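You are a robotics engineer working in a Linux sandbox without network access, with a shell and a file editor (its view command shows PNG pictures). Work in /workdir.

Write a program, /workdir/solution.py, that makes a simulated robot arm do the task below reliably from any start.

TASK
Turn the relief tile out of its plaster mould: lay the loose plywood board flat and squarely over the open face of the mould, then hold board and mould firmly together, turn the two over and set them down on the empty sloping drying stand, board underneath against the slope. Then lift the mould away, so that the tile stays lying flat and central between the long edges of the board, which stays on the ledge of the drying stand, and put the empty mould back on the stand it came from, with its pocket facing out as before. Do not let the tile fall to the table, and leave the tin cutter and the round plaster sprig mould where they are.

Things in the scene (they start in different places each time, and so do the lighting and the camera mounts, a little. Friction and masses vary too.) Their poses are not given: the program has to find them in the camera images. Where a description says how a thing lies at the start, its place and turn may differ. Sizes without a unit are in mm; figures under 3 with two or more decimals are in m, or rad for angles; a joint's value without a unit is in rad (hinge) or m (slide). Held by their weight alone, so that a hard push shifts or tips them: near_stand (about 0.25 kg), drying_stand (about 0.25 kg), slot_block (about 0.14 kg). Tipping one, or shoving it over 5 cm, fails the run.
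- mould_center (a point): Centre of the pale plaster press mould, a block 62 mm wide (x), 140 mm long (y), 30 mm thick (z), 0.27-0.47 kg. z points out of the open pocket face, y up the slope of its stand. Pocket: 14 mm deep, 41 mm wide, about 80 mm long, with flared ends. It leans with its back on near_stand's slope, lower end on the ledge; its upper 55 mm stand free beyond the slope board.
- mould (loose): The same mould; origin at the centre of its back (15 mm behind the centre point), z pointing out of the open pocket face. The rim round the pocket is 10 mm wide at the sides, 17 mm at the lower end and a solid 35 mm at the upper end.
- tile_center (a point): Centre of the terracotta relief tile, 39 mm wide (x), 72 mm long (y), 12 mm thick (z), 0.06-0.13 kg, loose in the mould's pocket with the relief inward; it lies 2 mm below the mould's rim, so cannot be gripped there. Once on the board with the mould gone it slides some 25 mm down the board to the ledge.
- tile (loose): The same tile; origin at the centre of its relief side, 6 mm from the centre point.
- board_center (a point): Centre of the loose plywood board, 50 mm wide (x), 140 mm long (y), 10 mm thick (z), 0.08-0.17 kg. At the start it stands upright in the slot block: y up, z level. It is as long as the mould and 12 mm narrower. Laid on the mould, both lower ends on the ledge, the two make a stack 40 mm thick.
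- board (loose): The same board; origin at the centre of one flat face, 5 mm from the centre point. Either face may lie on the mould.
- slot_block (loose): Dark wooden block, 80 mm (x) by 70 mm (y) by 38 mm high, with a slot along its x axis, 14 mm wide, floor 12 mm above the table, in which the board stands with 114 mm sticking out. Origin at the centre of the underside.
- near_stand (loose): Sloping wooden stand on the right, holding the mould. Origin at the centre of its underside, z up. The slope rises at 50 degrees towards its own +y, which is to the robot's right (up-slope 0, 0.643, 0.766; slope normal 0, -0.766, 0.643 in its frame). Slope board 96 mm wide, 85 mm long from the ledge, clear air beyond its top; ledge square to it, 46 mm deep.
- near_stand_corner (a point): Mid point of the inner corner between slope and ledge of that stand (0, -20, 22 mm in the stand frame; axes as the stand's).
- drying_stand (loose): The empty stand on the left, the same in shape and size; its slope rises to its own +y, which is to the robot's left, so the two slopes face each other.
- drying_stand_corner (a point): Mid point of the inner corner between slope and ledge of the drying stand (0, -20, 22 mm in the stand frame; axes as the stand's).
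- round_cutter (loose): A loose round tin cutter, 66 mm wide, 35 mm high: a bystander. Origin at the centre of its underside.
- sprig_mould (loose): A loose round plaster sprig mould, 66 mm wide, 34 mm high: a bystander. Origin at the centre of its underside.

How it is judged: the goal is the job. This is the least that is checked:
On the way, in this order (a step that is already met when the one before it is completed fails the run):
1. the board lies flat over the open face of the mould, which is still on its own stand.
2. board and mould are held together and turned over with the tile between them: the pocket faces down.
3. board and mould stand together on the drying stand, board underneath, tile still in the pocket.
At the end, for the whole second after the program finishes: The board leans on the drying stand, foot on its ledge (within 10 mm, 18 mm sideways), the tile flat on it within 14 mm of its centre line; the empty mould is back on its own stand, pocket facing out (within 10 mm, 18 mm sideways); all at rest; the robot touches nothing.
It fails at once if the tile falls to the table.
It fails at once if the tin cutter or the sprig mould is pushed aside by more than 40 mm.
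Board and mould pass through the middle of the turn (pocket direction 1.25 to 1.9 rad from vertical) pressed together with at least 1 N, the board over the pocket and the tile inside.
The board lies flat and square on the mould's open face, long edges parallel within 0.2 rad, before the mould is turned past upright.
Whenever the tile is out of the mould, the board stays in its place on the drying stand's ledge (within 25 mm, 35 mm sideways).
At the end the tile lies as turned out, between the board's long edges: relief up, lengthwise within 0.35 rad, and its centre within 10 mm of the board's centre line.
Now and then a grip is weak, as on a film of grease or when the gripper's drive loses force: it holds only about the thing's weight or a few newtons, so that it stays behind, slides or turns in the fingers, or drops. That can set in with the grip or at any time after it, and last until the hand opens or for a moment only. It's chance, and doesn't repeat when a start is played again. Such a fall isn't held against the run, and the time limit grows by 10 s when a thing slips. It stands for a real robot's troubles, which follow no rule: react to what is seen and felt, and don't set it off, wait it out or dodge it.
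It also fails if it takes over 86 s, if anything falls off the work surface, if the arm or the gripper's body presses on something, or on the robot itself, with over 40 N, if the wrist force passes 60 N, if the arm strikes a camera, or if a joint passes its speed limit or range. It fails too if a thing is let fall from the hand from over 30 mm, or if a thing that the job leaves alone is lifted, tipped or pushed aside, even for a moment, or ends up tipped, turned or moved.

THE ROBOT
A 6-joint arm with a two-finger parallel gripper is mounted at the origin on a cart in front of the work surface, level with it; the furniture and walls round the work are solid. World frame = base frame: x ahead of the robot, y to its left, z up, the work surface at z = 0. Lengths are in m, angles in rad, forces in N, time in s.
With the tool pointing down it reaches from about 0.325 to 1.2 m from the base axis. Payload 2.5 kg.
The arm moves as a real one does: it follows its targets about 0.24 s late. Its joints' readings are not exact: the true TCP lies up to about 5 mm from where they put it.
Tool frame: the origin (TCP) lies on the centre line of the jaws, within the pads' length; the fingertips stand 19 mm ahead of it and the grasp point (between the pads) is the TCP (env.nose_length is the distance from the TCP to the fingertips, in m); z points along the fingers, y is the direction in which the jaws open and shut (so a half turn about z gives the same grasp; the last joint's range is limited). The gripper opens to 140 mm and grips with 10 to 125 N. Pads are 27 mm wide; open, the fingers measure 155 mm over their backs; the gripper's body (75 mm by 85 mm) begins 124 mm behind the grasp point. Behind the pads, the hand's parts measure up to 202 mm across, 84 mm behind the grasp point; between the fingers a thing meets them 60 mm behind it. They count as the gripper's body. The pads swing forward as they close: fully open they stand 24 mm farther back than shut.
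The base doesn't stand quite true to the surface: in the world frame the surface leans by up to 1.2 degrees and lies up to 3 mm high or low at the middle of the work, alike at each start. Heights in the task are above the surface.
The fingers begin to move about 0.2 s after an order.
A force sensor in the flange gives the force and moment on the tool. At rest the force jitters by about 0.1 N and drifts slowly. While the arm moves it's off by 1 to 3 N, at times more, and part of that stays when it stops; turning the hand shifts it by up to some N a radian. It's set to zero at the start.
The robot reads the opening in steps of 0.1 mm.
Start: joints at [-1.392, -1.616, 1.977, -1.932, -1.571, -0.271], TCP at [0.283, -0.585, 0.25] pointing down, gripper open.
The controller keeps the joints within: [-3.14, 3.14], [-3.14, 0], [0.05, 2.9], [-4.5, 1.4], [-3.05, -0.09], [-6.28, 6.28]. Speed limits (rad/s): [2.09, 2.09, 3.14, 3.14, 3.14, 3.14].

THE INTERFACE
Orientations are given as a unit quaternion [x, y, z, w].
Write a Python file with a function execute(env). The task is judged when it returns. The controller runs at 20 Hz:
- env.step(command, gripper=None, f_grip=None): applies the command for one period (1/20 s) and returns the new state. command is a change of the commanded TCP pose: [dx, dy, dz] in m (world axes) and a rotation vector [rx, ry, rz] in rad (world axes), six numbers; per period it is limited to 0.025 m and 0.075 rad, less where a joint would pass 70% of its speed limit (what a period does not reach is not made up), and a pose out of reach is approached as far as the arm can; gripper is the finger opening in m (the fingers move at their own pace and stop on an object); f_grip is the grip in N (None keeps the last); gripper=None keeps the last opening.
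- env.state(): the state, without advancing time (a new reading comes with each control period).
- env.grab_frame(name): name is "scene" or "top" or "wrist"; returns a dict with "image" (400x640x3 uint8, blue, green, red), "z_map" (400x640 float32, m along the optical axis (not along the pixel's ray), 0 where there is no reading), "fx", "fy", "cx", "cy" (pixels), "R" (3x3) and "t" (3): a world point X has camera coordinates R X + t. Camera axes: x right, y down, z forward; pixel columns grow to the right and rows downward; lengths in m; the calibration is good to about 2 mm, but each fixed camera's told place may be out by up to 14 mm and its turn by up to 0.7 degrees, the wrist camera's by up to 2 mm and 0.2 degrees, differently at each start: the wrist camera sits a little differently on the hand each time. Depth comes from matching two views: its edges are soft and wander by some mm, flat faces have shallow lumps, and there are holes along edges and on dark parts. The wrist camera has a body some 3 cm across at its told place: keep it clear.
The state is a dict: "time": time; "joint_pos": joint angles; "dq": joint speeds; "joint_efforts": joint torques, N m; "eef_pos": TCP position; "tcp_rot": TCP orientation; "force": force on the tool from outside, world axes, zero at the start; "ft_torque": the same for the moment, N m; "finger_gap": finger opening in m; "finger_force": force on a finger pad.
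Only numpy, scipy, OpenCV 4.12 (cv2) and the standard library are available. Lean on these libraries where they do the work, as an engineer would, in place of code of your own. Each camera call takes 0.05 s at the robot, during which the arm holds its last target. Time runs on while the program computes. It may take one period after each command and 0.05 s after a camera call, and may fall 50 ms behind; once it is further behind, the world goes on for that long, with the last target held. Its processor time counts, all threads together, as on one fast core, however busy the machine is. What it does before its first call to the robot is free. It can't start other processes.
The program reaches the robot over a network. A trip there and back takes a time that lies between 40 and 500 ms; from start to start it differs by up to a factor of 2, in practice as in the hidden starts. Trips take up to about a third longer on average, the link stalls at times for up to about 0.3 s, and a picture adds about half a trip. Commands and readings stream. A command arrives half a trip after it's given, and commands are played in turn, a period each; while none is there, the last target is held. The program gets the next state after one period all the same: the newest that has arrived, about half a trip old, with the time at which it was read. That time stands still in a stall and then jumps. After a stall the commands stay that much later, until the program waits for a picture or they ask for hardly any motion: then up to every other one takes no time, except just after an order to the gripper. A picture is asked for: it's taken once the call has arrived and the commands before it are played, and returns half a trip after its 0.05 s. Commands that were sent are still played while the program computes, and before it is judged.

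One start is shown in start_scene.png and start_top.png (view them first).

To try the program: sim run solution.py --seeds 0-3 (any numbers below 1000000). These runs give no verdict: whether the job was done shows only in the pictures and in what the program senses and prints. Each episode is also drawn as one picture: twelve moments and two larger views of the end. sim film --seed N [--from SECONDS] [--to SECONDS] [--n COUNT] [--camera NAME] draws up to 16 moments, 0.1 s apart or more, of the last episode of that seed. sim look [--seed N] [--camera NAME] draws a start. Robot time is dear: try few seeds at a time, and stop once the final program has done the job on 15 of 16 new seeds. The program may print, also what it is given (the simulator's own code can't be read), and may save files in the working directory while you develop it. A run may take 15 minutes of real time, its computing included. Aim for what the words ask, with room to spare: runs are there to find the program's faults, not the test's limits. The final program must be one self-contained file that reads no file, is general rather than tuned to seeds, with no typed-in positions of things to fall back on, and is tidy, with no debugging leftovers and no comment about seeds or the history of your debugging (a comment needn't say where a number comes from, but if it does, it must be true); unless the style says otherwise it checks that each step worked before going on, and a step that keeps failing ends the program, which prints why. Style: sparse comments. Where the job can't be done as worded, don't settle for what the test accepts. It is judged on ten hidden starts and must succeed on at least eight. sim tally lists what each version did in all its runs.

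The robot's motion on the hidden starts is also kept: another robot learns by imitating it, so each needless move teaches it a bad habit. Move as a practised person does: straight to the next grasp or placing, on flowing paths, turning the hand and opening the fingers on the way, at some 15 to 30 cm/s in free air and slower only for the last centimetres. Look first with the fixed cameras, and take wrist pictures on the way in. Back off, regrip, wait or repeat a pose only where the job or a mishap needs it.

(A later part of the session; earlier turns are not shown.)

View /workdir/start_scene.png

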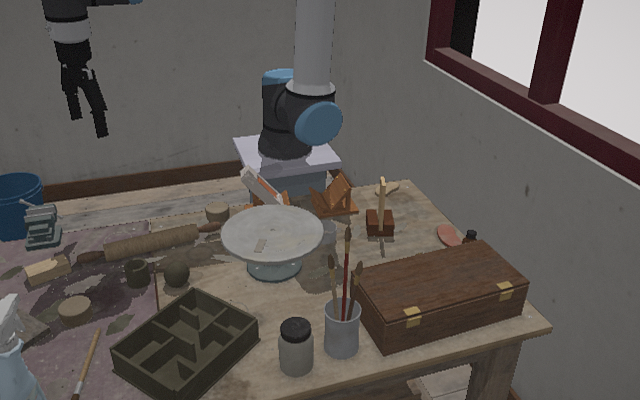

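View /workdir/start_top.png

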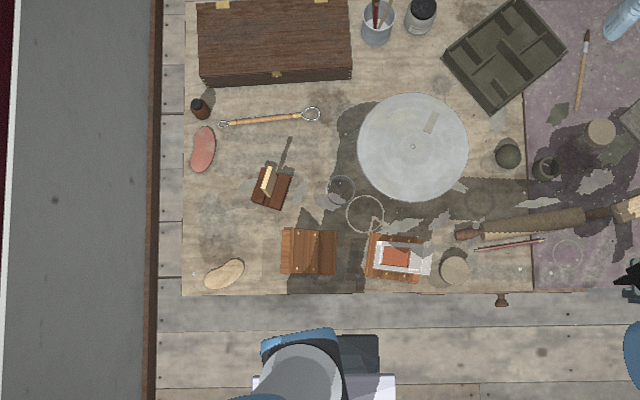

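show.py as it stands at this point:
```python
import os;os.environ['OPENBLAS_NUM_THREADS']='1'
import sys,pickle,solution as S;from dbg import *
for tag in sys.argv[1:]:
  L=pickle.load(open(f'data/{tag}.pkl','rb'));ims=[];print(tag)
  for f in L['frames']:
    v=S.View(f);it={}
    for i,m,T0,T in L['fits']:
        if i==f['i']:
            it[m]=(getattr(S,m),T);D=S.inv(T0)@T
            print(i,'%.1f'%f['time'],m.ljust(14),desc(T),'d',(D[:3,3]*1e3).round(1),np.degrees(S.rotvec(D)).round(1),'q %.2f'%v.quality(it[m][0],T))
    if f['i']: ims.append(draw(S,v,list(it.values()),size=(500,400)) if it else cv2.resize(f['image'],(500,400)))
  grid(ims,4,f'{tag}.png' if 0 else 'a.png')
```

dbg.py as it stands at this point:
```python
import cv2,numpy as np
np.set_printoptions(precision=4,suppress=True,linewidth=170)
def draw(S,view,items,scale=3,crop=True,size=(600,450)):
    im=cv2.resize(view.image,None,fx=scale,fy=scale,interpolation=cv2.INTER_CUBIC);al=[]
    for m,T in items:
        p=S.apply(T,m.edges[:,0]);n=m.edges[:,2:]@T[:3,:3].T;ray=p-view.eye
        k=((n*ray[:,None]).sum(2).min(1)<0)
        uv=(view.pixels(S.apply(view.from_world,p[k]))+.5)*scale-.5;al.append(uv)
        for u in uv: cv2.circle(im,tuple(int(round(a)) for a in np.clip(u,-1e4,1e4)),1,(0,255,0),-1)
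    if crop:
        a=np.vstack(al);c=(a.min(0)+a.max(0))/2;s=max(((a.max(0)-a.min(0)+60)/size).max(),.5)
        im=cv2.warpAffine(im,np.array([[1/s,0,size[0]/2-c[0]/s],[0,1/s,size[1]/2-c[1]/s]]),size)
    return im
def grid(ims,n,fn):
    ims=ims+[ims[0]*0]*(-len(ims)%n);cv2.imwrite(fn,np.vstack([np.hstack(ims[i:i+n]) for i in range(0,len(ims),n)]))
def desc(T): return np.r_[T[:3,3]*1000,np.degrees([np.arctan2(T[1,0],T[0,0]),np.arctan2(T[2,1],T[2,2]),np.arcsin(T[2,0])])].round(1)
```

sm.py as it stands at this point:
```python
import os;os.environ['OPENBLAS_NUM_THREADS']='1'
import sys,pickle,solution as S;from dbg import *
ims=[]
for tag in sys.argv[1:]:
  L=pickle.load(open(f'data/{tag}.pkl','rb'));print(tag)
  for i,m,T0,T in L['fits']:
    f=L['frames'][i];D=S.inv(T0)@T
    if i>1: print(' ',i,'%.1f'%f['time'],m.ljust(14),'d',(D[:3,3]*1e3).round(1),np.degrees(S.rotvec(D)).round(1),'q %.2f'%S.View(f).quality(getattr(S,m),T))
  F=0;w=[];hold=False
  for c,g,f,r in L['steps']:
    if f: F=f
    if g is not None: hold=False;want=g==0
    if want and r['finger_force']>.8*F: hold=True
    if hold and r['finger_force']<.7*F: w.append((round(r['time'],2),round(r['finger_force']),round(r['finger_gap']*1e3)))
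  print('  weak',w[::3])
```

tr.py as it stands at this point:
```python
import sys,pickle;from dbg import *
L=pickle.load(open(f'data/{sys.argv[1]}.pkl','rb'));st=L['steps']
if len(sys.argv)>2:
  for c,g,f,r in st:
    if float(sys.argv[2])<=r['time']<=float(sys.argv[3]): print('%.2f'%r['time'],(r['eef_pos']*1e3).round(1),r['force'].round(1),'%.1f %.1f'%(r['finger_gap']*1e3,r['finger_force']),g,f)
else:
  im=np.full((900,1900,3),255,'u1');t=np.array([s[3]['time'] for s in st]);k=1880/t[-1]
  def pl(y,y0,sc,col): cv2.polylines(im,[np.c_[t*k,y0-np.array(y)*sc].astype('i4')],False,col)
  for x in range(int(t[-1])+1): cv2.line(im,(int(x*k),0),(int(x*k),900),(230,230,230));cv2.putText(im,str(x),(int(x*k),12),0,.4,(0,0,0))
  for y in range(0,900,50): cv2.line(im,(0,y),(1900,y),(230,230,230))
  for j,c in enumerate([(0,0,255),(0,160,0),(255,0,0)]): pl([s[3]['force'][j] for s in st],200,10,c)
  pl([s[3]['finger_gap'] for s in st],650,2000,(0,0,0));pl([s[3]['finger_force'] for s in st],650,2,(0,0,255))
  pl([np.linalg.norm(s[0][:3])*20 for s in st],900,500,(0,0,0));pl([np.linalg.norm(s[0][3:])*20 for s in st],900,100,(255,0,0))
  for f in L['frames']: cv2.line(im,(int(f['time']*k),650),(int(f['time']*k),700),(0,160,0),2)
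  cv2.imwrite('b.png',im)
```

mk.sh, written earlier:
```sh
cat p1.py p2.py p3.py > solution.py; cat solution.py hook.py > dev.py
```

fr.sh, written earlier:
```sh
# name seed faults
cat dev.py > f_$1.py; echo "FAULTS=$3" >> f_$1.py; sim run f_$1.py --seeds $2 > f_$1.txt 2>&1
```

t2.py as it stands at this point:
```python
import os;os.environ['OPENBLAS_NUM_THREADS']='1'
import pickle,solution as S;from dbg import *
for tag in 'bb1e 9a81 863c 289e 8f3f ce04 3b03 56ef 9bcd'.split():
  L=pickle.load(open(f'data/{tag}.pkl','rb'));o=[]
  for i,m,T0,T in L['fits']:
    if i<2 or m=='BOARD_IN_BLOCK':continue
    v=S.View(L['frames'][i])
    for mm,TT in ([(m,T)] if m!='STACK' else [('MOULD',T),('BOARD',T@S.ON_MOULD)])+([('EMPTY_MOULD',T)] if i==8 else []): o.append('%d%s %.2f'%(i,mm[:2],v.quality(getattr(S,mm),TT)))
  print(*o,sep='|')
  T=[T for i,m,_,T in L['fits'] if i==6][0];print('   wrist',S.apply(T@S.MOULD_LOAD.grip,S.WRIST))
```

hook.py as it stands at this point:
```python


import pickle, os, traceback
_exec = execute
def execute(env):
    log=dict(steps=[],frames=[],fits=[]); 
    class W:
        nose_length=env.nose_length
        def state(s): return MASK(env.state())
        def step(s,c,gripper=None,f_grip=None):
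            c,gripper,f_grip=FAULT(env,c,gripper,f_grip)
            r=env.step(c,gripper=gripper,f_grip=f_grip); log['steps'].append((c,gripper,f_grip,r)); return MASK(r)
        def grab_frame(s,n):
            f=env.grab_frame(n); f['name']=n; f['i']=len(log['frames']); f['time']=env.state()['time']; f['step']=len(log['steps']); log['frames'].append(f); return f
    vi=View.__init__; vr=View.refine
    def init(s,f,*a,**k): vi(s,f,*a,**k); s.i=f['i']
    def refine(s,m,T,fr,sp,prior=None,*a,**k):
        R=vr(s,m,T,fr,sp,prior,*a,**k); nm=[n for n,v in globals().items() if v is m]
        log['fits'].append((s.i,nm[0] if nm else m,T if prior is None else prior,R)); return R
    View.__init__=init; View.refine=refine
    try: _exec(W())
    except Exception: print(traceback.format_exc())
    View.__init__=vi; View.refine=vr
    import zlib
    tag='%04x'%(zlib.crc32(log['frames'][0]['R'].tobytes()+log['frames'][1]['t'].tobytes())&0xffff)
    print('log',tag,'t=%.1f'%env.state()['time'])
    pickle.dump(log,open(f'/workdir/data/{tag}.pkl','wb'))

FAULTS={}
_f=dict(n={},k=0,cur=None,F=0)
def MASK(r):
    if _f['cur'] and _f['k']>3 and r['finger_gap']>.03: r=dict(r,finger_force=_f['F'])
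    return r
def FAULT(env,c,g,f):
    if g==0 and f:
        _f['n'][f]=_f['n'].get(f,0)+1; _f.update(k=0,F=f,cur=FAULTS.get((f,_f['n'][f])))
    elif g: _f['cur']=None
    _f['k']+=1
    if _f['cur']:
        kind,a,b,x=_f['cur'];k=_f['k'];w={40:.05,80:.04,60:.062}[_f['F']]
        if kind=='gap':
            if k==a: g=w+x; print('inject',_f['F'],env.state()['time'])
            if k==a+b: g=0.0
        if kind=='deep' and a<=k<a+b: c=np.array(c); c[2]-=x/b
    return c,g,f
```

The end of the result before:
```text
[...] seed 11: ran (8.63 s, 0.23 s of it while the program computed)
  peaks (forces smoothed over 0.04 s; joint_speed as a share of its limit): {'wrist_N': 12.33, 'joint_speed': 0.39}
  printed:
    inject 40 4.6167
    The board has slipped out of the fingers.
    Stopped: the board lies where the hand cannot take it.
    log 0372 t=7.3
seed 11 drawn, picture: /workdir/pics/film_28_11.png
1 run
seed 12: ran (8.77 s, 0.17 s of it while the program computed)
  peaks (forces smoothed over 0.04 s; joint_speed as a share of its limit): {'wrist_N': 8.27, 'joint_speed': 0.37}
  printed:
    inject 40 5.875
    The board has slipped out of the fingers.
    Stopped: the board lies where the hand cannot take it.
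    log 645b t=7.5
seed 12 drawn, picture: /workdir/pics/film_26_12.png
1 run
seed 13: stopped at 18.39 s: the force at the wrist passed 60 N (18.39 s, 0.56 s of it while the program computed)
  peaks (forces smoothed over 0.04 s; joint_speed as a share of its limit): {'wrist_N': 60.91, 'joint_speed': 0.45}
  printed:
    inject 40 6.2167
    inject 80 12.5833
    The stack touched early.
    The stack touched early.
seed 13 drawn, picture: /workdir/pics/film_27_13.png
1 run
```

```bash
cd /workdir; python3 show.py 645b; cp a.png b.png; python3 show.py 0372; ls -t data | head -4; sim film --seed 13 --from 12.5 --to 18.4 --n 16 --camera wrist
```

View /workdir/a.png

View /workdir/b.png

View /workdir/pics/film_27_13.png

```text
645b
1 0.2 LOADED_STAND   [479.7 -13.4  19.  172.4  49.9   0. ] d [ 4.8 -7.4  4. ] [-0.1  1.5  1.3] q 0.58
1 0.2 STAND          [502.  171.6  23.2  -8.9  50.   -0. ] d [-1.1 -2.4  0.5] [0.  0.5 0.4] q 0.61
1 0.2 LOADED_BLOCK   [ 622.8  102.1   15.1 -172.    90.     0. ] d [ 1.4 -1.1  3.2] [-0.   2.2  0. ] q 0.42
1 0.2 BLOCK          [ 621.8  102.2   15.  -172.1   90.     0. ] d [ 1.  -0.1  0.3] [ 0. -0. -0.] q 0.46
2 3.6 LOADED_BLOCK   [ 621.7   89.3   13.8 -171.4   90.     0.6] d [  2.9   2.8 -12.5] [-0.   0.6  0.5] q 0.69
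2 3.6 BLOCK          [ 619.9   89.2   13.8 -171.8   90.     0.5] d [1.8 0.  0.2] [-0.  -0.4 -0.1] q 0.85
2 3.6 BOARD          [ 623.4   89.7   13.7 -171.3   89.9    0.1] d [-1.7 -0.1  0.1] [-0.1  0.2 -0.5] q 0.91
3 7.2 MOULD          [477.3 -27.3  20.6 172.4  50.1  -0.2] d [0.4 2.8 1.1] [ 0.1  0.2 -0.2] q 0.94
3 7.2 BOARD          [474.7 -11.4  33.8 172.3  50.   -0.3] d [ 4.7  0.2 -9.7] [-0.1 -0.  -0.2] q 0.67
0372
1 0.2 LOADED_STAND   [ 428.7 -104.1   16.4  170.2   50.    -0. ] d [-0.6 -6.2  2.7] [ 0.  -0.2 -0.2] q 0.62
1 0.2 STAND          [504.3 193.   17.6  -7.9  50.    0. ] d [ 1.6 -4.9  1.2] [-0.   1.2  1. ] q 0.57
1 0.2 LOADED_BLOCK   [534.6  61.9  10.7 168.7  90.1  -0. ] d [1.2 0.1 2.8] [ 0.1 -5.5 -0. ] q 0.45
1 0.2 BLOCK          [535.7  61.5  10.8 168.4  90.1  -0. ] d [-1.2  0.1 -0.1] [ 0.  -0.3 -0. ] q 0.52
2 3.2 LOADED_BLOCK   [561.2  59.3   9.6 168.1  90.1  -0.2] d [-26.5  -2.5   2.7] [ 0.1 -0.6 -0.2] q 0.60
2 3.2 BLOCK          [550.6  61.8   9.5 168.   90.2  -0.2] d [10.8 -0.1  0.3] [ 0.1 -0.1 -0. ] q 0.86
2 3.2 BOARD          [561.   58.3   9.8 168.3  90.5  -0.3] d [-0.   0.2 -1. ] [ 0.4  0.2 -0.1] q 0.92
3 7.1 MOULD          [ 441.5 -100.7   18.5  170.    49.9   -0.3] d [2.6 0.9 4.2] [-0.1 -0.  -0.3] q 0.91
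3 7.1 BOARD          [450.  -86.3  29.7 170.   49.8  -0.4] d [ -5.8  -1.6 -10.8] [-0.1  0.1 -0.1] q 0.67
645b.pkl
0372.pkl
48be.pkl
6aaf.pkl
picture: /workdir/pics/part_6_13.png
```

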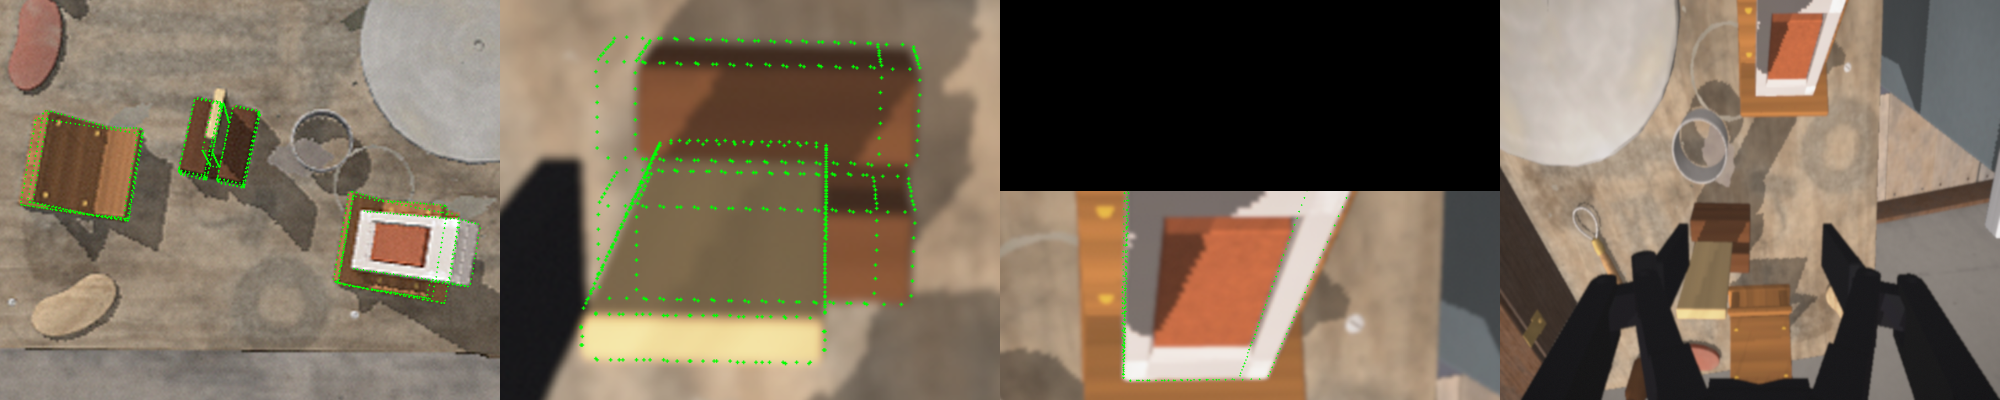

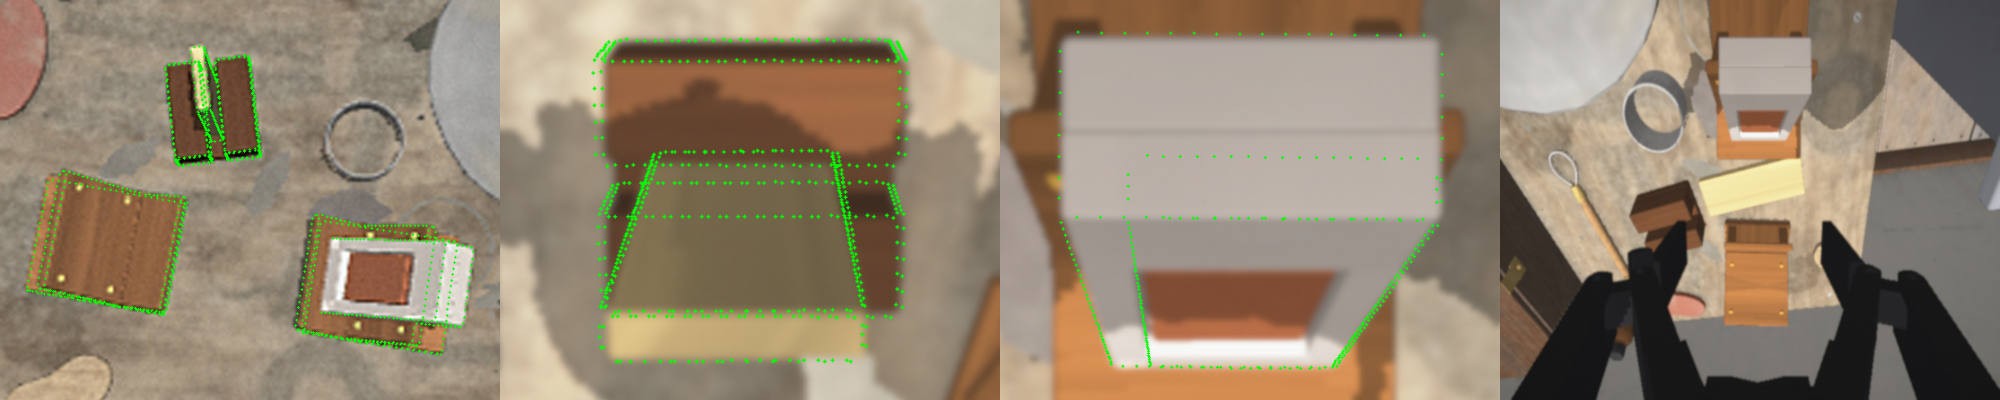

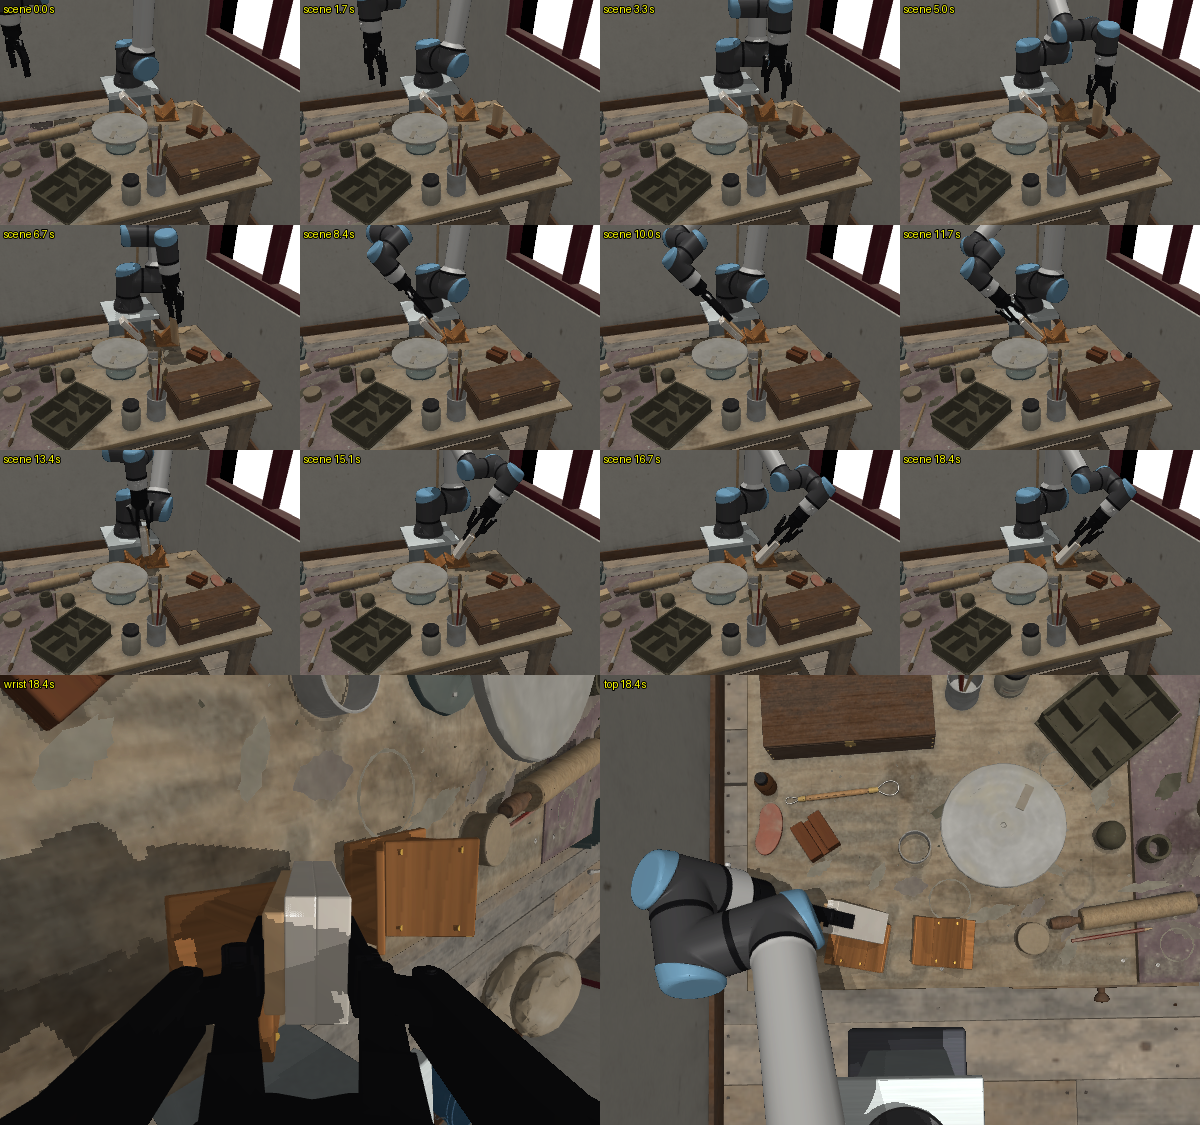

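View /workdir/pics/part_6_13.png

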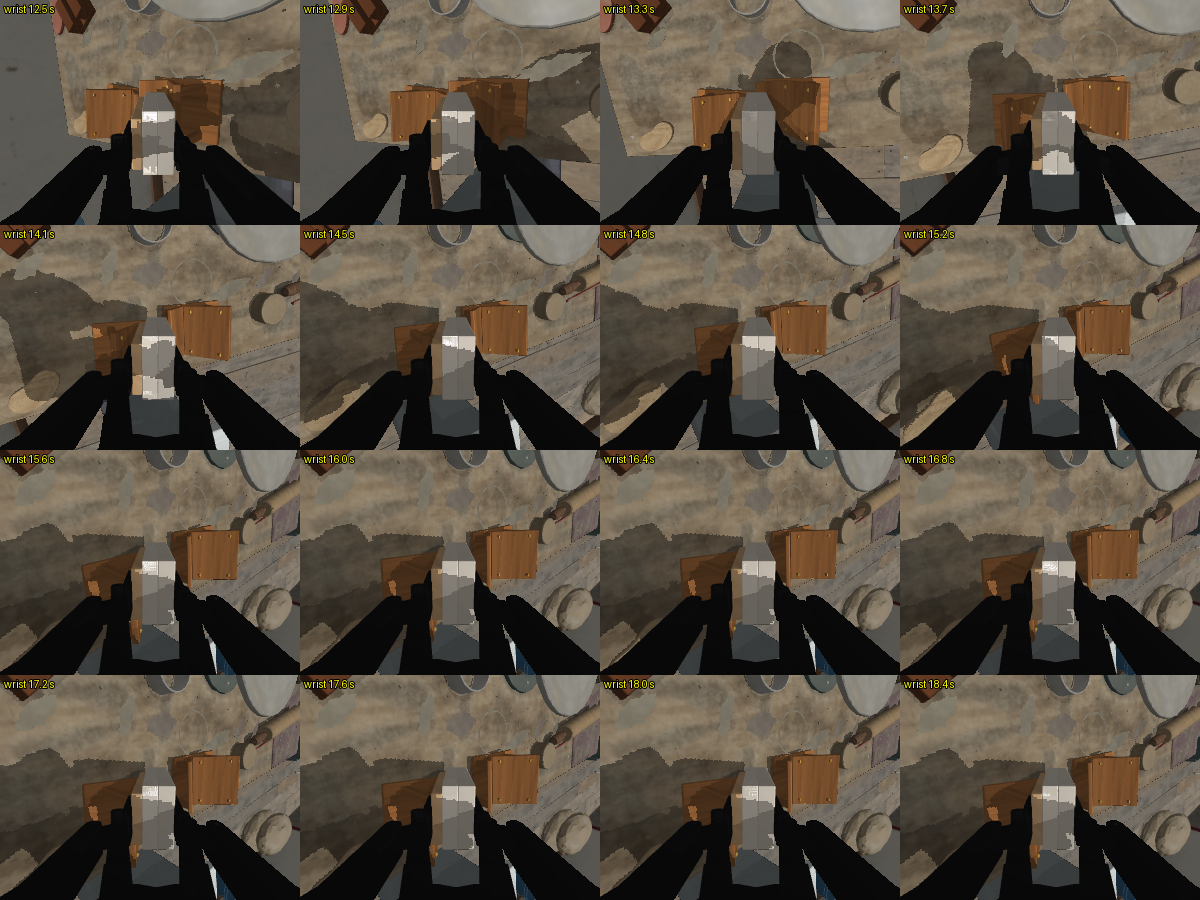

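```bash
cd /workdir; mkdir -p tops; cat > cap3.py <<'E'
import pickle,zlib
def execute(env):
    f=env.grab_frame('top');t='%04x'%(zlib.crc32(f['t'].tobytes())&0xffff);print('top',t);pickle.dump(f,open(f'/workdir/tops/{t}.pkl','wb'))
E
sim run cap3.py --seeds 13-28 | grep -o 'top ....' | cut -c5- | tr '\n' ' ' > tops.txt
cat > t5.py <<'E'
import os;os.environ['OPENBLAS_NUM_THREADS']='1'
import pickle,glob,time,sys,solution as S;from dbg import *
fs=[(t,pickle.load(open(f'tops/{t}.pkl','rb'))) for t in open('tops.txt').read().split()]
fs+=[(n[5:9],pickle.load(open(n,'rb'))['frames'][1]) for n in sorted(glob.glob('data/????.pkl'))]
ims=[]
for t,f in fs:
    t0=time.time();s=S.Survey(f);l=s.layout();dt=time.time()-t0;it=list(zip([S.LOADED_STAND,S.STAND,S.BOARD,S.BLOCK],l))
    print(t,'%.2f'%dt,*[f'{desc(T)[[0,1,3]]} {s.view.quality(m,T,.006):.2f}' for m,T in it]);ims.append(draw(S,s.view,it,size=(480,330)))
grid(ims[:16],4,'a.png');grid(ims[16:],4,'b.png')
E
python3 t5.py
```

View /workdir/a.png

```text
6315 0.18 [435.9 -53.2 173.6] 0.78 [468.   70.5 -12.5] 0.78 [ 660.3  175.8 -138.9] 0.17 [ 658.4  178.6 -140.7] 0.57
5ac9 0.16 [ 420.9  -48.4 -172.9] 0.69 [520.8 234.2   5.4] 0.72 [ 434.6 -117.  -151.8] 0.17 [ 434.6 -117.4 -151.8] 0.00
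939c 0.20 [566.2  33.1 170.6] 0.77 [415.   65.5  -1.7] 0.83 [ 628.6  179.1 -148.7] 0.32 [ 628.8  179.  -148.8] 0.67
3b39 0.16 [426.7  49.9 176. ] 0.73 [577.4 -44.7   8.2] 0.77 [ 588.6  128.  -160.5] 0.06 [ 588.   127.4 -160.9] 0.70
454b 0.16 [ 422.8 -125.3 -174.6] 0.76 [465.6 196.2  -5.5] 0.76 [491.4  34.  159.8] 0.00 [490.5  34.3 160. ] 0.61
97c2 0.14 [442.5  -4.6 171.5] 0.81 [533.9 161.1   1.5] 0.71 [ 619.8   23.6 -178.7] 0.07 [ 618.1   23.9 -178.9] 0.66
cabe 0.16 [459.  -78.2 174.2] 0.78 [441.9  48.9  -7.9] 0.75 [ 641.    92.4 -176.1] 0.08 [ 641.1   92.7 -176.3] 0.66
7007 0.14 [ 431.4 -105.1 -179.9] 0.70 [448.5  20.5  11.9] 0.62 [573.6 168.4 161.5] 0.64 [573.5 166.4 161.4] 0.72
3ccb 0.16 [437.4  25.7 170.2] 0.82 [588.4  36.4  -9.9] 0.72 [617.2 185.3 167.2] 0.71 [617.2 185.  167.1] 0.72
33e3 0.17 [ 535.2   29.5 -176.8] 0.76 [465.2 134.9   5.8] 0.76 [612.  157.9 142.4] 0.66 [611.3 155.1 142.6] 0.71
975e 0.12 [507.5  10.4 170.9] 0.82 [500.2 202.6  -7.6] 0.59 [638.1 143.4 158.8] 0.46 [636.5 141.8 159.4] 0.70
057f 0.16 [ 420.7 -112.6 -179.9] 0.76 [422.9  77.5  -9.7] 0.78 [ 586.1  111.6 -173.1] 0.10 [ 584.7  111.9 -174.1] 0.57
ece9 0.15 [ 411.1 -123.5  177.4] 0.75 [516.   11.7   7.4] 0.73 [ 497.4  168.2 -169.8] 0.30 [ 497.1  167.4 -169.9] 0.61
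8c79 0.15 [ 409.9 -119.7 -176.2] 0.75 [522.6 117.3  -4.8] 0.67 [ 532.3  -36.7 -176.3] 0.03 [ 530.8  -35.  -177.2] 0.47
5c27 0.14 [467.8  48.6 176.3] 0.76 [617.2  22.8  -8.8] 0.75 [577.1 193.  144. ] 0.67 [574.9 192.7 144.9] 0.76
3f0c 0.26 [ 452.     8.1 -173.3] 0.76 [493.6 166.5  -8.7] 0.71 [ 658.9  116.5 -170.4] 0.09 [ 658.1  116.7 -170.8] 0.62
0372 0.17 [ 428.7 -104.1  170.2] 0.83 [504.3 193.   -7.9] 0.68 [534.6  61.9 168.7] 0.04 [535.7  61.5 168.4] 0.67
289e 0.15 [ 447.9   25.  -178.1] 0.74 [483.6 144.8 -10.1] 0.83 [ 623.7  100.9 -139.5] 0.24 [ 624.7  101.2 -139.4] 0.64
3b03 0.16 [421.7 -58.1 176.9] 0.75 [537.1 149.3  -4.1] 0.79 [ 617.9    6.3 -153.5] 0.21 [ 617.7    5.9 -153.2] 0.67
48be 0.13 [ 492.7  -36.5 -175. ] 0.78 [531.3 210.8   9.8] 0.79 [551.   81.7 166.8] 0.36 [552.   80.6 166.8] 0.64
56ef 0.11 [427.4   8.9 175.8] 0.81 [498.  179.3  12.8] 0.68 [618.1  98.9 173.7] 0.35 [617.5  98.1 173.6] 0.70
645b 0.15 [479.7 -13.4 172.4] 0.75 [502.  171.6  -8.9] 0.73 [ 622.8  102.1 -172. ] 0.12 [ 621.8  102.2 -172.1] 0.64
6aaf 0.13 [448.2 -46.6 171.9] 0.75 [418.6  85.4   7.2] 0.73 [588.  108.4 163.3] 0.48 [588.2 107.9 163.5] 0.59
863c 0.14 [ 469.6 -120.5  170.2] 0.82 [525.8 144.2 -10.9] 0.64 [557.2  27.1 175.3] 0.15 [557.   27.1 175. ] 0.59
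8f3f 0.14 [455.8 -77.7 170.7] 0.75 [440.5  62.1 -10.3] 0.76 [ 588.3  172.2 -163.2] 0.17 [ 587.5  171.7 -163.1] 0.64
9a81 0.16 [ 442.4  -89.7 -179. ] 0.79 [476.1  66.1   9.9] 0.65 [627.8 156.4 151.7] 0.46 [628.5 156.8 151. ] 0.64
9bcd 0.14 [ 428.8   20.3 -174.5] 0.73 [615.5   3.5  -0.3] 0.87 [ 506.1  215.6 -167.1] 0.42 [ 504.7  215.  -167.3] 0.65
bb1e 0.13 [438.5  14.7 169.2] 0.79 [523.1 206.7   4.2] 0.81 [635.4  95.6 145.8] 0.44 [638.1  96.6 145.5] 0.73
ce04 0.14 [429.4 -47.3 172.3] 0.85 [568.7 -28.9 -11.3] 0.73 [583.2 137.3 157.2] 0.39 [583.4 136.8 157.2] 0.63
```

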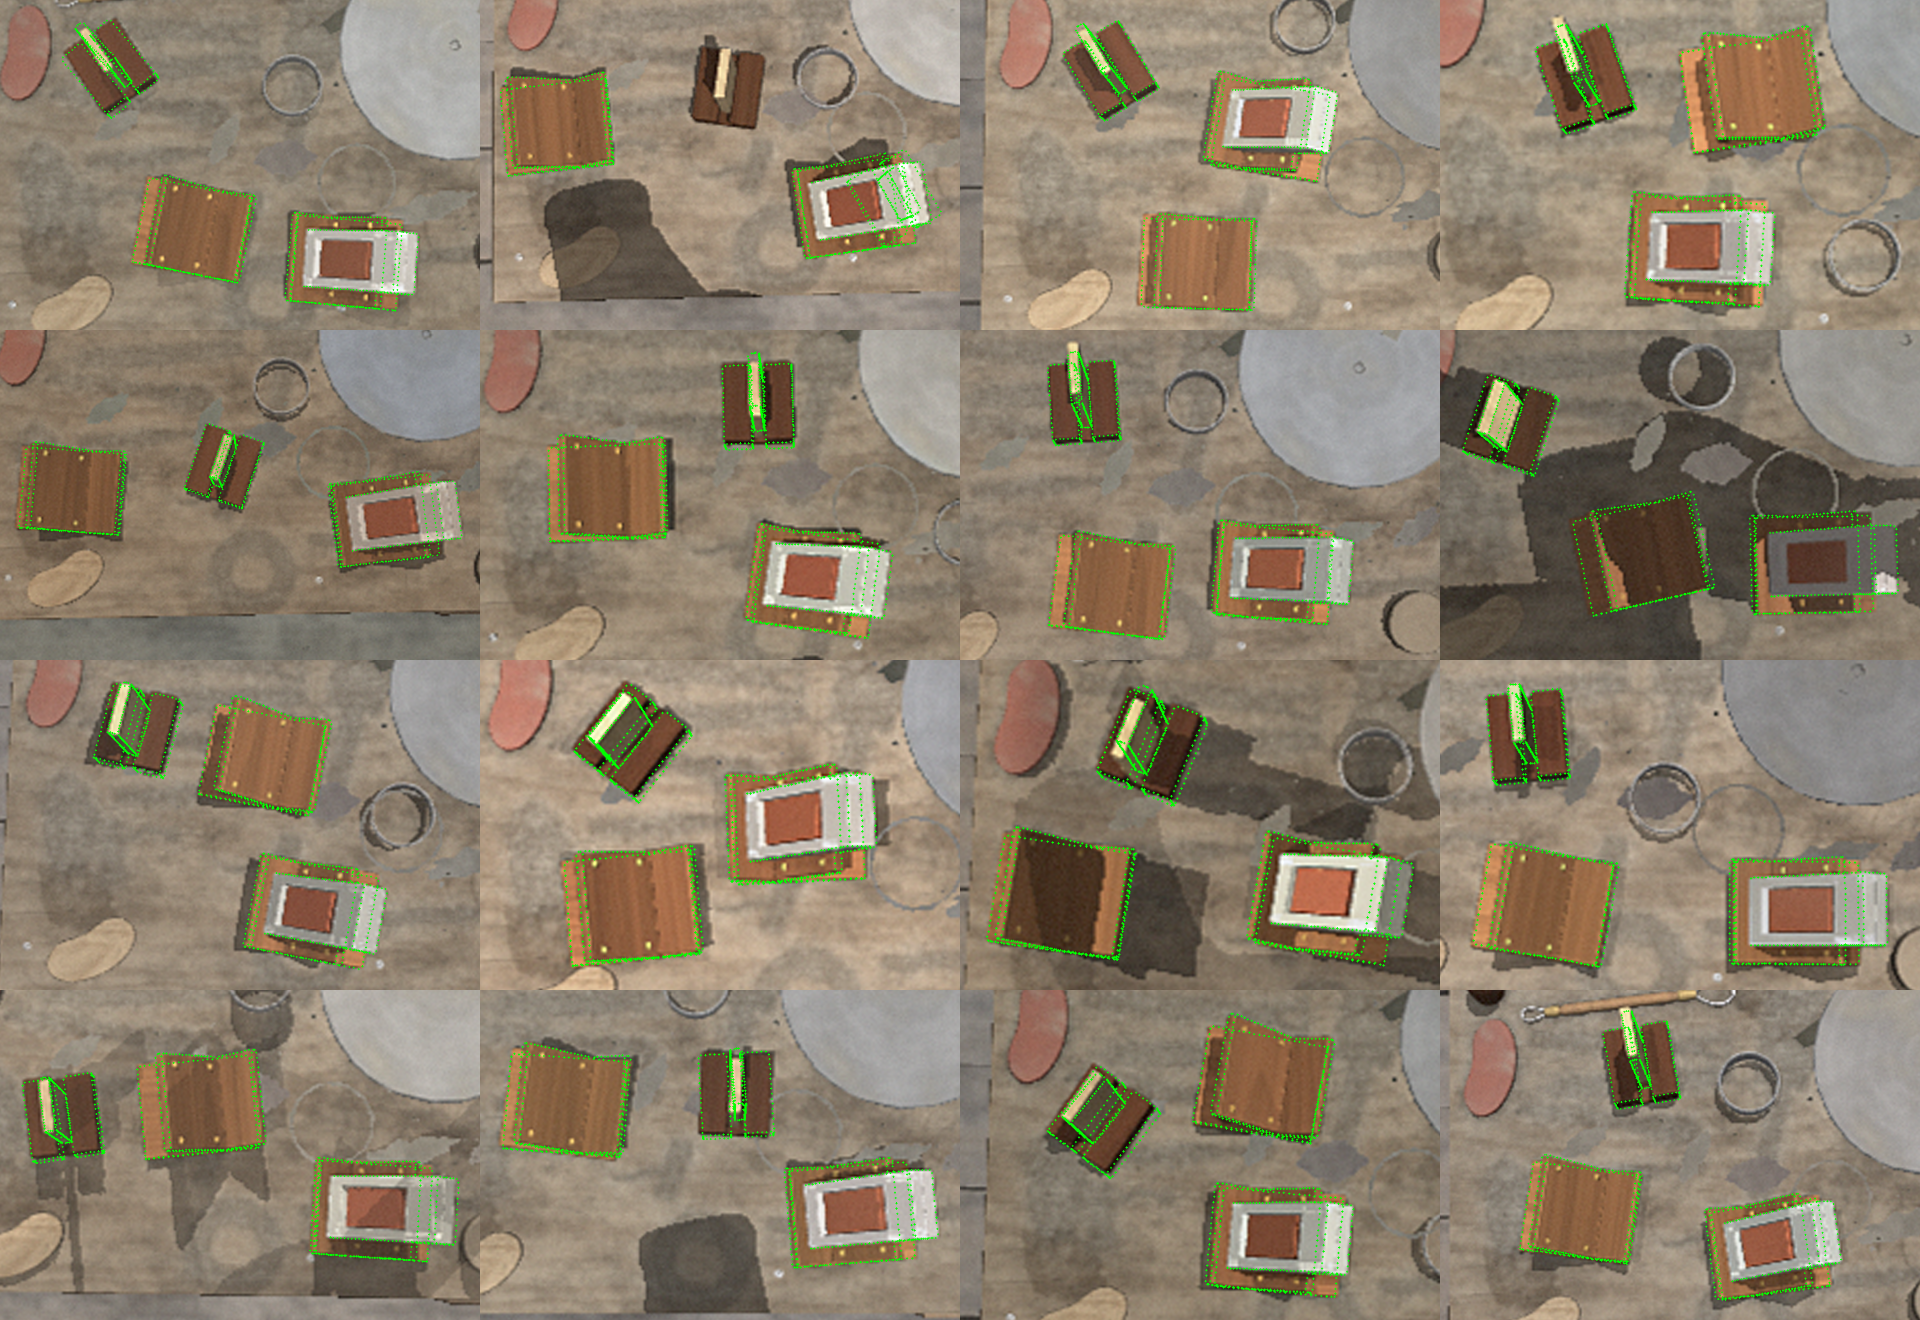

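```bash
cd /workdir; python3 - <<'E'
s=open('hook.py').read()
s=s.replace("    except Exception: print(traceback.format_exc())\n","    except BaseException: print(traceback.format_exc()[-900:])\n")
s=s.replace("print('log',tag,'t=%.1f'%env.state()['time'])\n","print('log',tag)\n")
open('hook.py','w').write(s)
E
cat > cap4.py <<'E'
def FAULT(env,c,g,f):
    if g==0: raise SystemError('enough')
    return c,g,f
E
sh mk.sh; cat dev.py cap4.py > f_x.py; sim run f_x.py --seeds 13 | tee out.txt | tail -4;  python3 show.py $(grep -o 'log ....' out.txt | cut -c5-)
```

View /workdir/a.png

```text
    
    log da81
seed 13 drawn, picture: /workdir/pics/film_45_13.png
1 run
da81
1 0.2 LOADED_STAND   [435.7 -53.9  21.4 174.   50.   -0. ] d [-3.7 -7.   3.4] [ 0.  -4.5 -3.9] q 0.59
1 0.2 STAND          [468.5  70.8  24.7 -11.5  50.    0. ] d [-3.2 -0.8 -2. ] [ 0.  -1.5 -1.3] q 0.63
1 0.2 LOADED_BLOCK   [ 658.5  176.9   22.1 -147.8   90.1   -0. ] d [-2.6  0.7  4.6] [ 0.1  3.5 -0. ] q 0.46
1 0.2 BLOCK          [ 659.4  177.3   22.3 -147.6   90.1   -0. ] d [-1.   0.2 -0.2] [-0.   0.2  0. ] q 0.51
2 3.9 LOADED_BLOCK   [ 644.5  164.2   12.9 -147.9   90.3   -0. ] d [18.6  0.3 -3.3] [ 0.2 -0.  -0. ] q 0.53
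2 3.9 BLOCK          [ 644.5  164.2   12.9 -148.    90.2   -0.1] d [-0.   0.  -0.1] [-0.1 -0.1 -0. ] q 0.83
2 3.9 BOARD          [ 639.7  161.1   12.8 -147.8   90.5   -0.2] d [ 5.8 -0.1 -0.1] [ 0.2  0.1 -0.2] q 0.88
```

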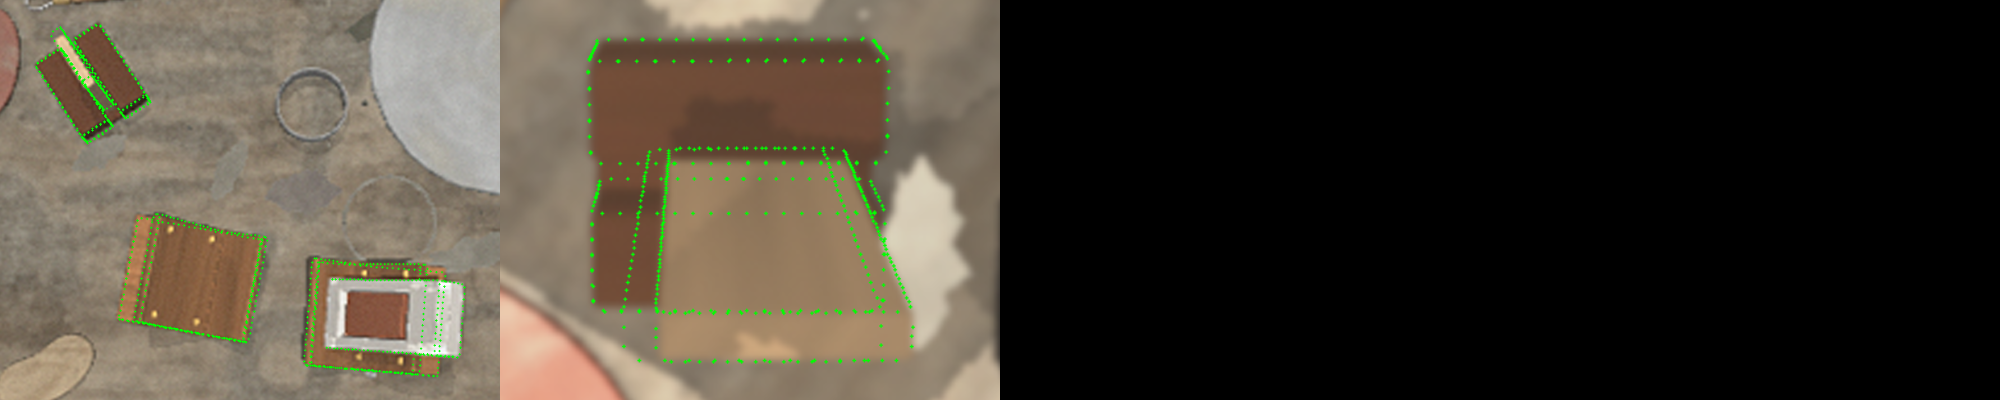

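```bash
cd /workdir; sh fr.sh c 13 "{(40,1):('gap',28,2,.0005)}" ; cat f_c.txt; python3 sm.py da81; python3 tr.py da81 5.8 7.3;  sim film --seed 13 --from 6 --to 7.5 --n 16 --camera wrist
```

```text
seed 13: ran (29.68 s, 0.42 s of it while the program computed)
  peaks (forces smoothed over 0.04 s; joint_speed as a share of its limit): {'wrist_N': 48.25, 'joint_speed': 0.45}
  printed:
    inject 40 6.1583
    The stack touched early.
    The stack touched early.
    The stack touched early.
    1.5638297872340425 0.9098373806476593 [ 0.0167 -0.0077 -0.0005] [ 0.0003  0.0073 -0.0018] 0.01400397212055499
    Done: the tile lies on the board and the mould is back on its stand.
    log da81
seed 13 drawn, picture: /workdir/pics/film_46_13.png
1 run
da81
  2 3.9 LOADED_BLOCK   d [22.4  0.3 -3.4] [ 0.2 -0.  -0.8] q 0.62
  2 3.9 BLOCK          d [-4.1  0.   0. ] [-0.1  0.   0. ] q 0.79
  2 3.9 BOARD          d [ 1.4 -0.1 -0.2] [ 0.2 -0.2  0.2] q 0.92
  3 7.6 BOARD          d [ 1.6 -0.7  2.2] [-2.4  0.   0.1] q 0.16
  3 7.6 BOARD          d [  1.9 -39.4   6.4] [-4.2 -0.1  0.4] q 0.83
  3 7.6 LOADED_STAND   d [1.5 3.4 7. ] [0.2 0.4 0.1] q 0.81
  3 7.6 MOULD          d [-0.2 -0.1  0.2] [-0.   0.1 -0. ] q 0.94
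  4 9.2 MOULD          d [ 0.1 -0.1  0. ] [-0.  0. -0.] q 0.87
  4 9.2 BOARD          d [ 1.2 -0.1 -0.2] [-0. -0. -0.] q 0.72
  5 14.4 MOULD          d [-1.9 -0.7 -0. ] [-0.   0.   0.1] q 0.84
  5 14.4 MOULD          d [-1.9 -0.7  0.1] [-0.1 -0.   0.1] q 0.84
  5 14.4 BOARD          d [0.9 0.2 0.1] [-0.1 -0.  -0.3] q 0.83
  5 14.4 STAND          d [-16.   11.3 -20.4] [-0.1 -0.8 -0.3] q 0.10
  5 14.4 STAND          d [-53.3  11.1 -20.9] [-0.  -0.2  0.1] q 0.03
  6 16.1 MOULD          d [-0.4  0.  -0.2] [ 0.  -0.  -0.2] q 0.86
  6 16.1 MOULD          d [-0.4  0.  -0.2] [-0.  -0.  -0.1] q 0.87
  6 16.1 BOARD          d [1.3 0.1 0.1] [-0.1 -0.  -0.2] q 0.87
  6 16.1 STAND          d [-2.6  5.5  3.6] [0.1 0.1 0.2] q 0.19
  6 16.1 STAND          d [ -4.8  33.3 -44.8] [-0.1 -2.9 -1.9] q 0.09
  7 17.3 MOULD          d [-0.1 -0.1  0. ] [ 0.  0. -0.] q 0.83
  7 17.3 MOULD          d [-0.1 -0.1  0. ] [ 0.  0. -0.] q 0.84
  7 17.3 BOARD          d [1.6 0.1 0.1] [-0.1 -0.  -0. ] q 0.85
  7 17.3 STAND          d [-3.   5.6  3.4] [0.1 0.1 0.2] q 0.18
  7 17.3 STAND          d [-10.3  32.6 -44.1] [-0.1 -6.6 -5.1] q 0.02
  8 18.5 MOULD          d [0.  0.1 0.1] [-0. -0.  0.] q 0.85
  8 18.5 MOULD          d [0.  0.1 0.1] [-0. -0.  0.] q 0.85
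  8 18.5 BOARD          d [1.3 0.1 0. ] [-0.1 -0.  -0.2] q 0.88
  8 18.5 STAND          d [-2.5  5.8  3.2] [0.1 0.2 0.2] q 0.21
  8 18.5 STAND          d [ -4.3  38.1 -50.5] [-0.2 -2.4 -1.6] q 0.07
  9 19.7 MOULD          d [0.9 0.1 0. ] [ 0.1 -0.  -0.6] q 0.88
  9 19.7 BOARD          d [ 1.1  0.  -0.3] [ 0.1 -0.  -0.2] q 0.87
  10 25.8 MOULD          d [ 0.7 -0.5  1.2] [-0.1 -0.  -0.1] q 0.88
  10 25.8 MOULD          d [ 0.6 -0.5  1.2] [-0.1 -0.1 -0.2] q 0.88
  10 25.8 STAND          d [-0.6  0.3 -1. ] [ 0.4  0.2 -0.1] q 0.76
  11 27.5 EMPTY_MOULD    d [ 0.9  0.5 -0.1] [-0. -0. -0.] q 0.84
  12 28.4 STAND          d [-20.9  -0.7   3.9] [0.1 0.2 0.4] q 0.45
  12 28.4 BOARD          d [16.7 -7.7 -0.5] [-0.2  0.   0.7] q 0.54
  12 28.4 TILE           d [ 0.3  7.3 -1.8] [-0.1  0.   0.8] q 0.78
  weak [(6.46, 0, 50)]
5.80 [629.8 175.  127. ] [ 0.1  0.5 -2.1] 49.0 39.7 None None
5.85 [629.8 175.  130.6] [ 0.7  1.1 -1.7] 49.0 39.7 None None
5.90 [629.8 175.  134.8] [-0.7  0.3 -1. ] 49.0 39.7 None None
5.96 [629.8 174.9 140.4] [ 0.8  0.5 -1.3] 49.0 39.7 None None
5.99 [629.6 174.7 143.8] [ 1.1  0.8 -0.2] 49.0 39.7 None None
6.05 [628.9 173.8 150. ] [ 1.3  0.5 -0.5] 49.0 39.7 None None
6.11 [627.2 171.8 156.2] [ 1.9  2.  -1.7] 49.0 39.7 None None
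6.16 [624.7 168.5 161.4] [ 2.7  1.6 -1.6] 49.0 39.8 None None
6.21 [620.9 163.8 166.1] [2.1 2.2 0.6] 49.0 39.8 0.0505 None
6.25 [616.8 158.6 169.8] [ 2.3  1.6 -0.6] 49.0 39.8 None None
6.31 [609.9 149.9 174.2] [ 1.4  2.1 -0.9] 49.0 39.8 0.0 None
6.36 [603.1 141.3 177.5] [ 0.8  0.9 -0.7] 49.0 39.8 None None
6.41 [595.7 131.9 180.2] [2.3 1.3 0.5] 49.0 39.8 None None
6.46 [587.8 122.1 182.6] [1.4 0.5 0.1] 50.4 0.0 None None
6.51 [579.5 112.  184.7] [ 1.3  0.  -0.9] 50.4 0.0 None None
6.55 [572.3 103.4 186. ] [ 2.8  0.1 -1.2] 46.7 40.3 None None
6.60 [563.7  92.9 187.5] [ 1.4  0.  -1.4] 46.7 39.7 None None
6.65 [554.9  82.5 188.7] [ 0.6 -0.  -1.8] 46.7 39.7 None None
6.71 [544.6  70.3 189.6] [-0.4 -1.3 -1.4] 46.7 39.7 None None
6.75 [537.2  61.6 189.8] [ 1.4 -1.2 -0.9] 46.7 39.7 None None
6.78 [531.3  54.7 189.8] [ 3.2 -1.  -1.2] 46.7 39.7 None None
6.78 [531.3  54.7 189.8] [ 3.2 -1.  -1.2] 46.7 39.7 None None
6.78 [531.3  54.7 189.8] [ 3.2 -1.  -1.2] 46.7 39.7 None None
6.96 [500.6  19.8 187.3] [-1.9 -1.6 -3.3] 46.7 39.9 None None
7.01 [493.8  12.4 186.5] [ 1.9 -3.3 -1.9] 46.7 39.9 None None
7.06 [488.2   6.4 185.8] [ 2.4 -1.4 -0.3] 46.7 39.9 None None
7.10 [483.4   1.2 185.2] [ 1.5  0.4 -1.3] 46.7 39.9 None None
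7.15 [477.   -5.8 184.3] [ 1.5  2.8 -0.4] 46.7 39.9 None None
7.19 [471.2 -12.2 183.4] [1.3 1.8 1.4] 46.7 39.9 None None
7.26 [461.3 -23.2 182.1] [0.8 1.5 0.9] 46.7 39.8 None None
picture: /workdir/pics/part_7_13.png
```

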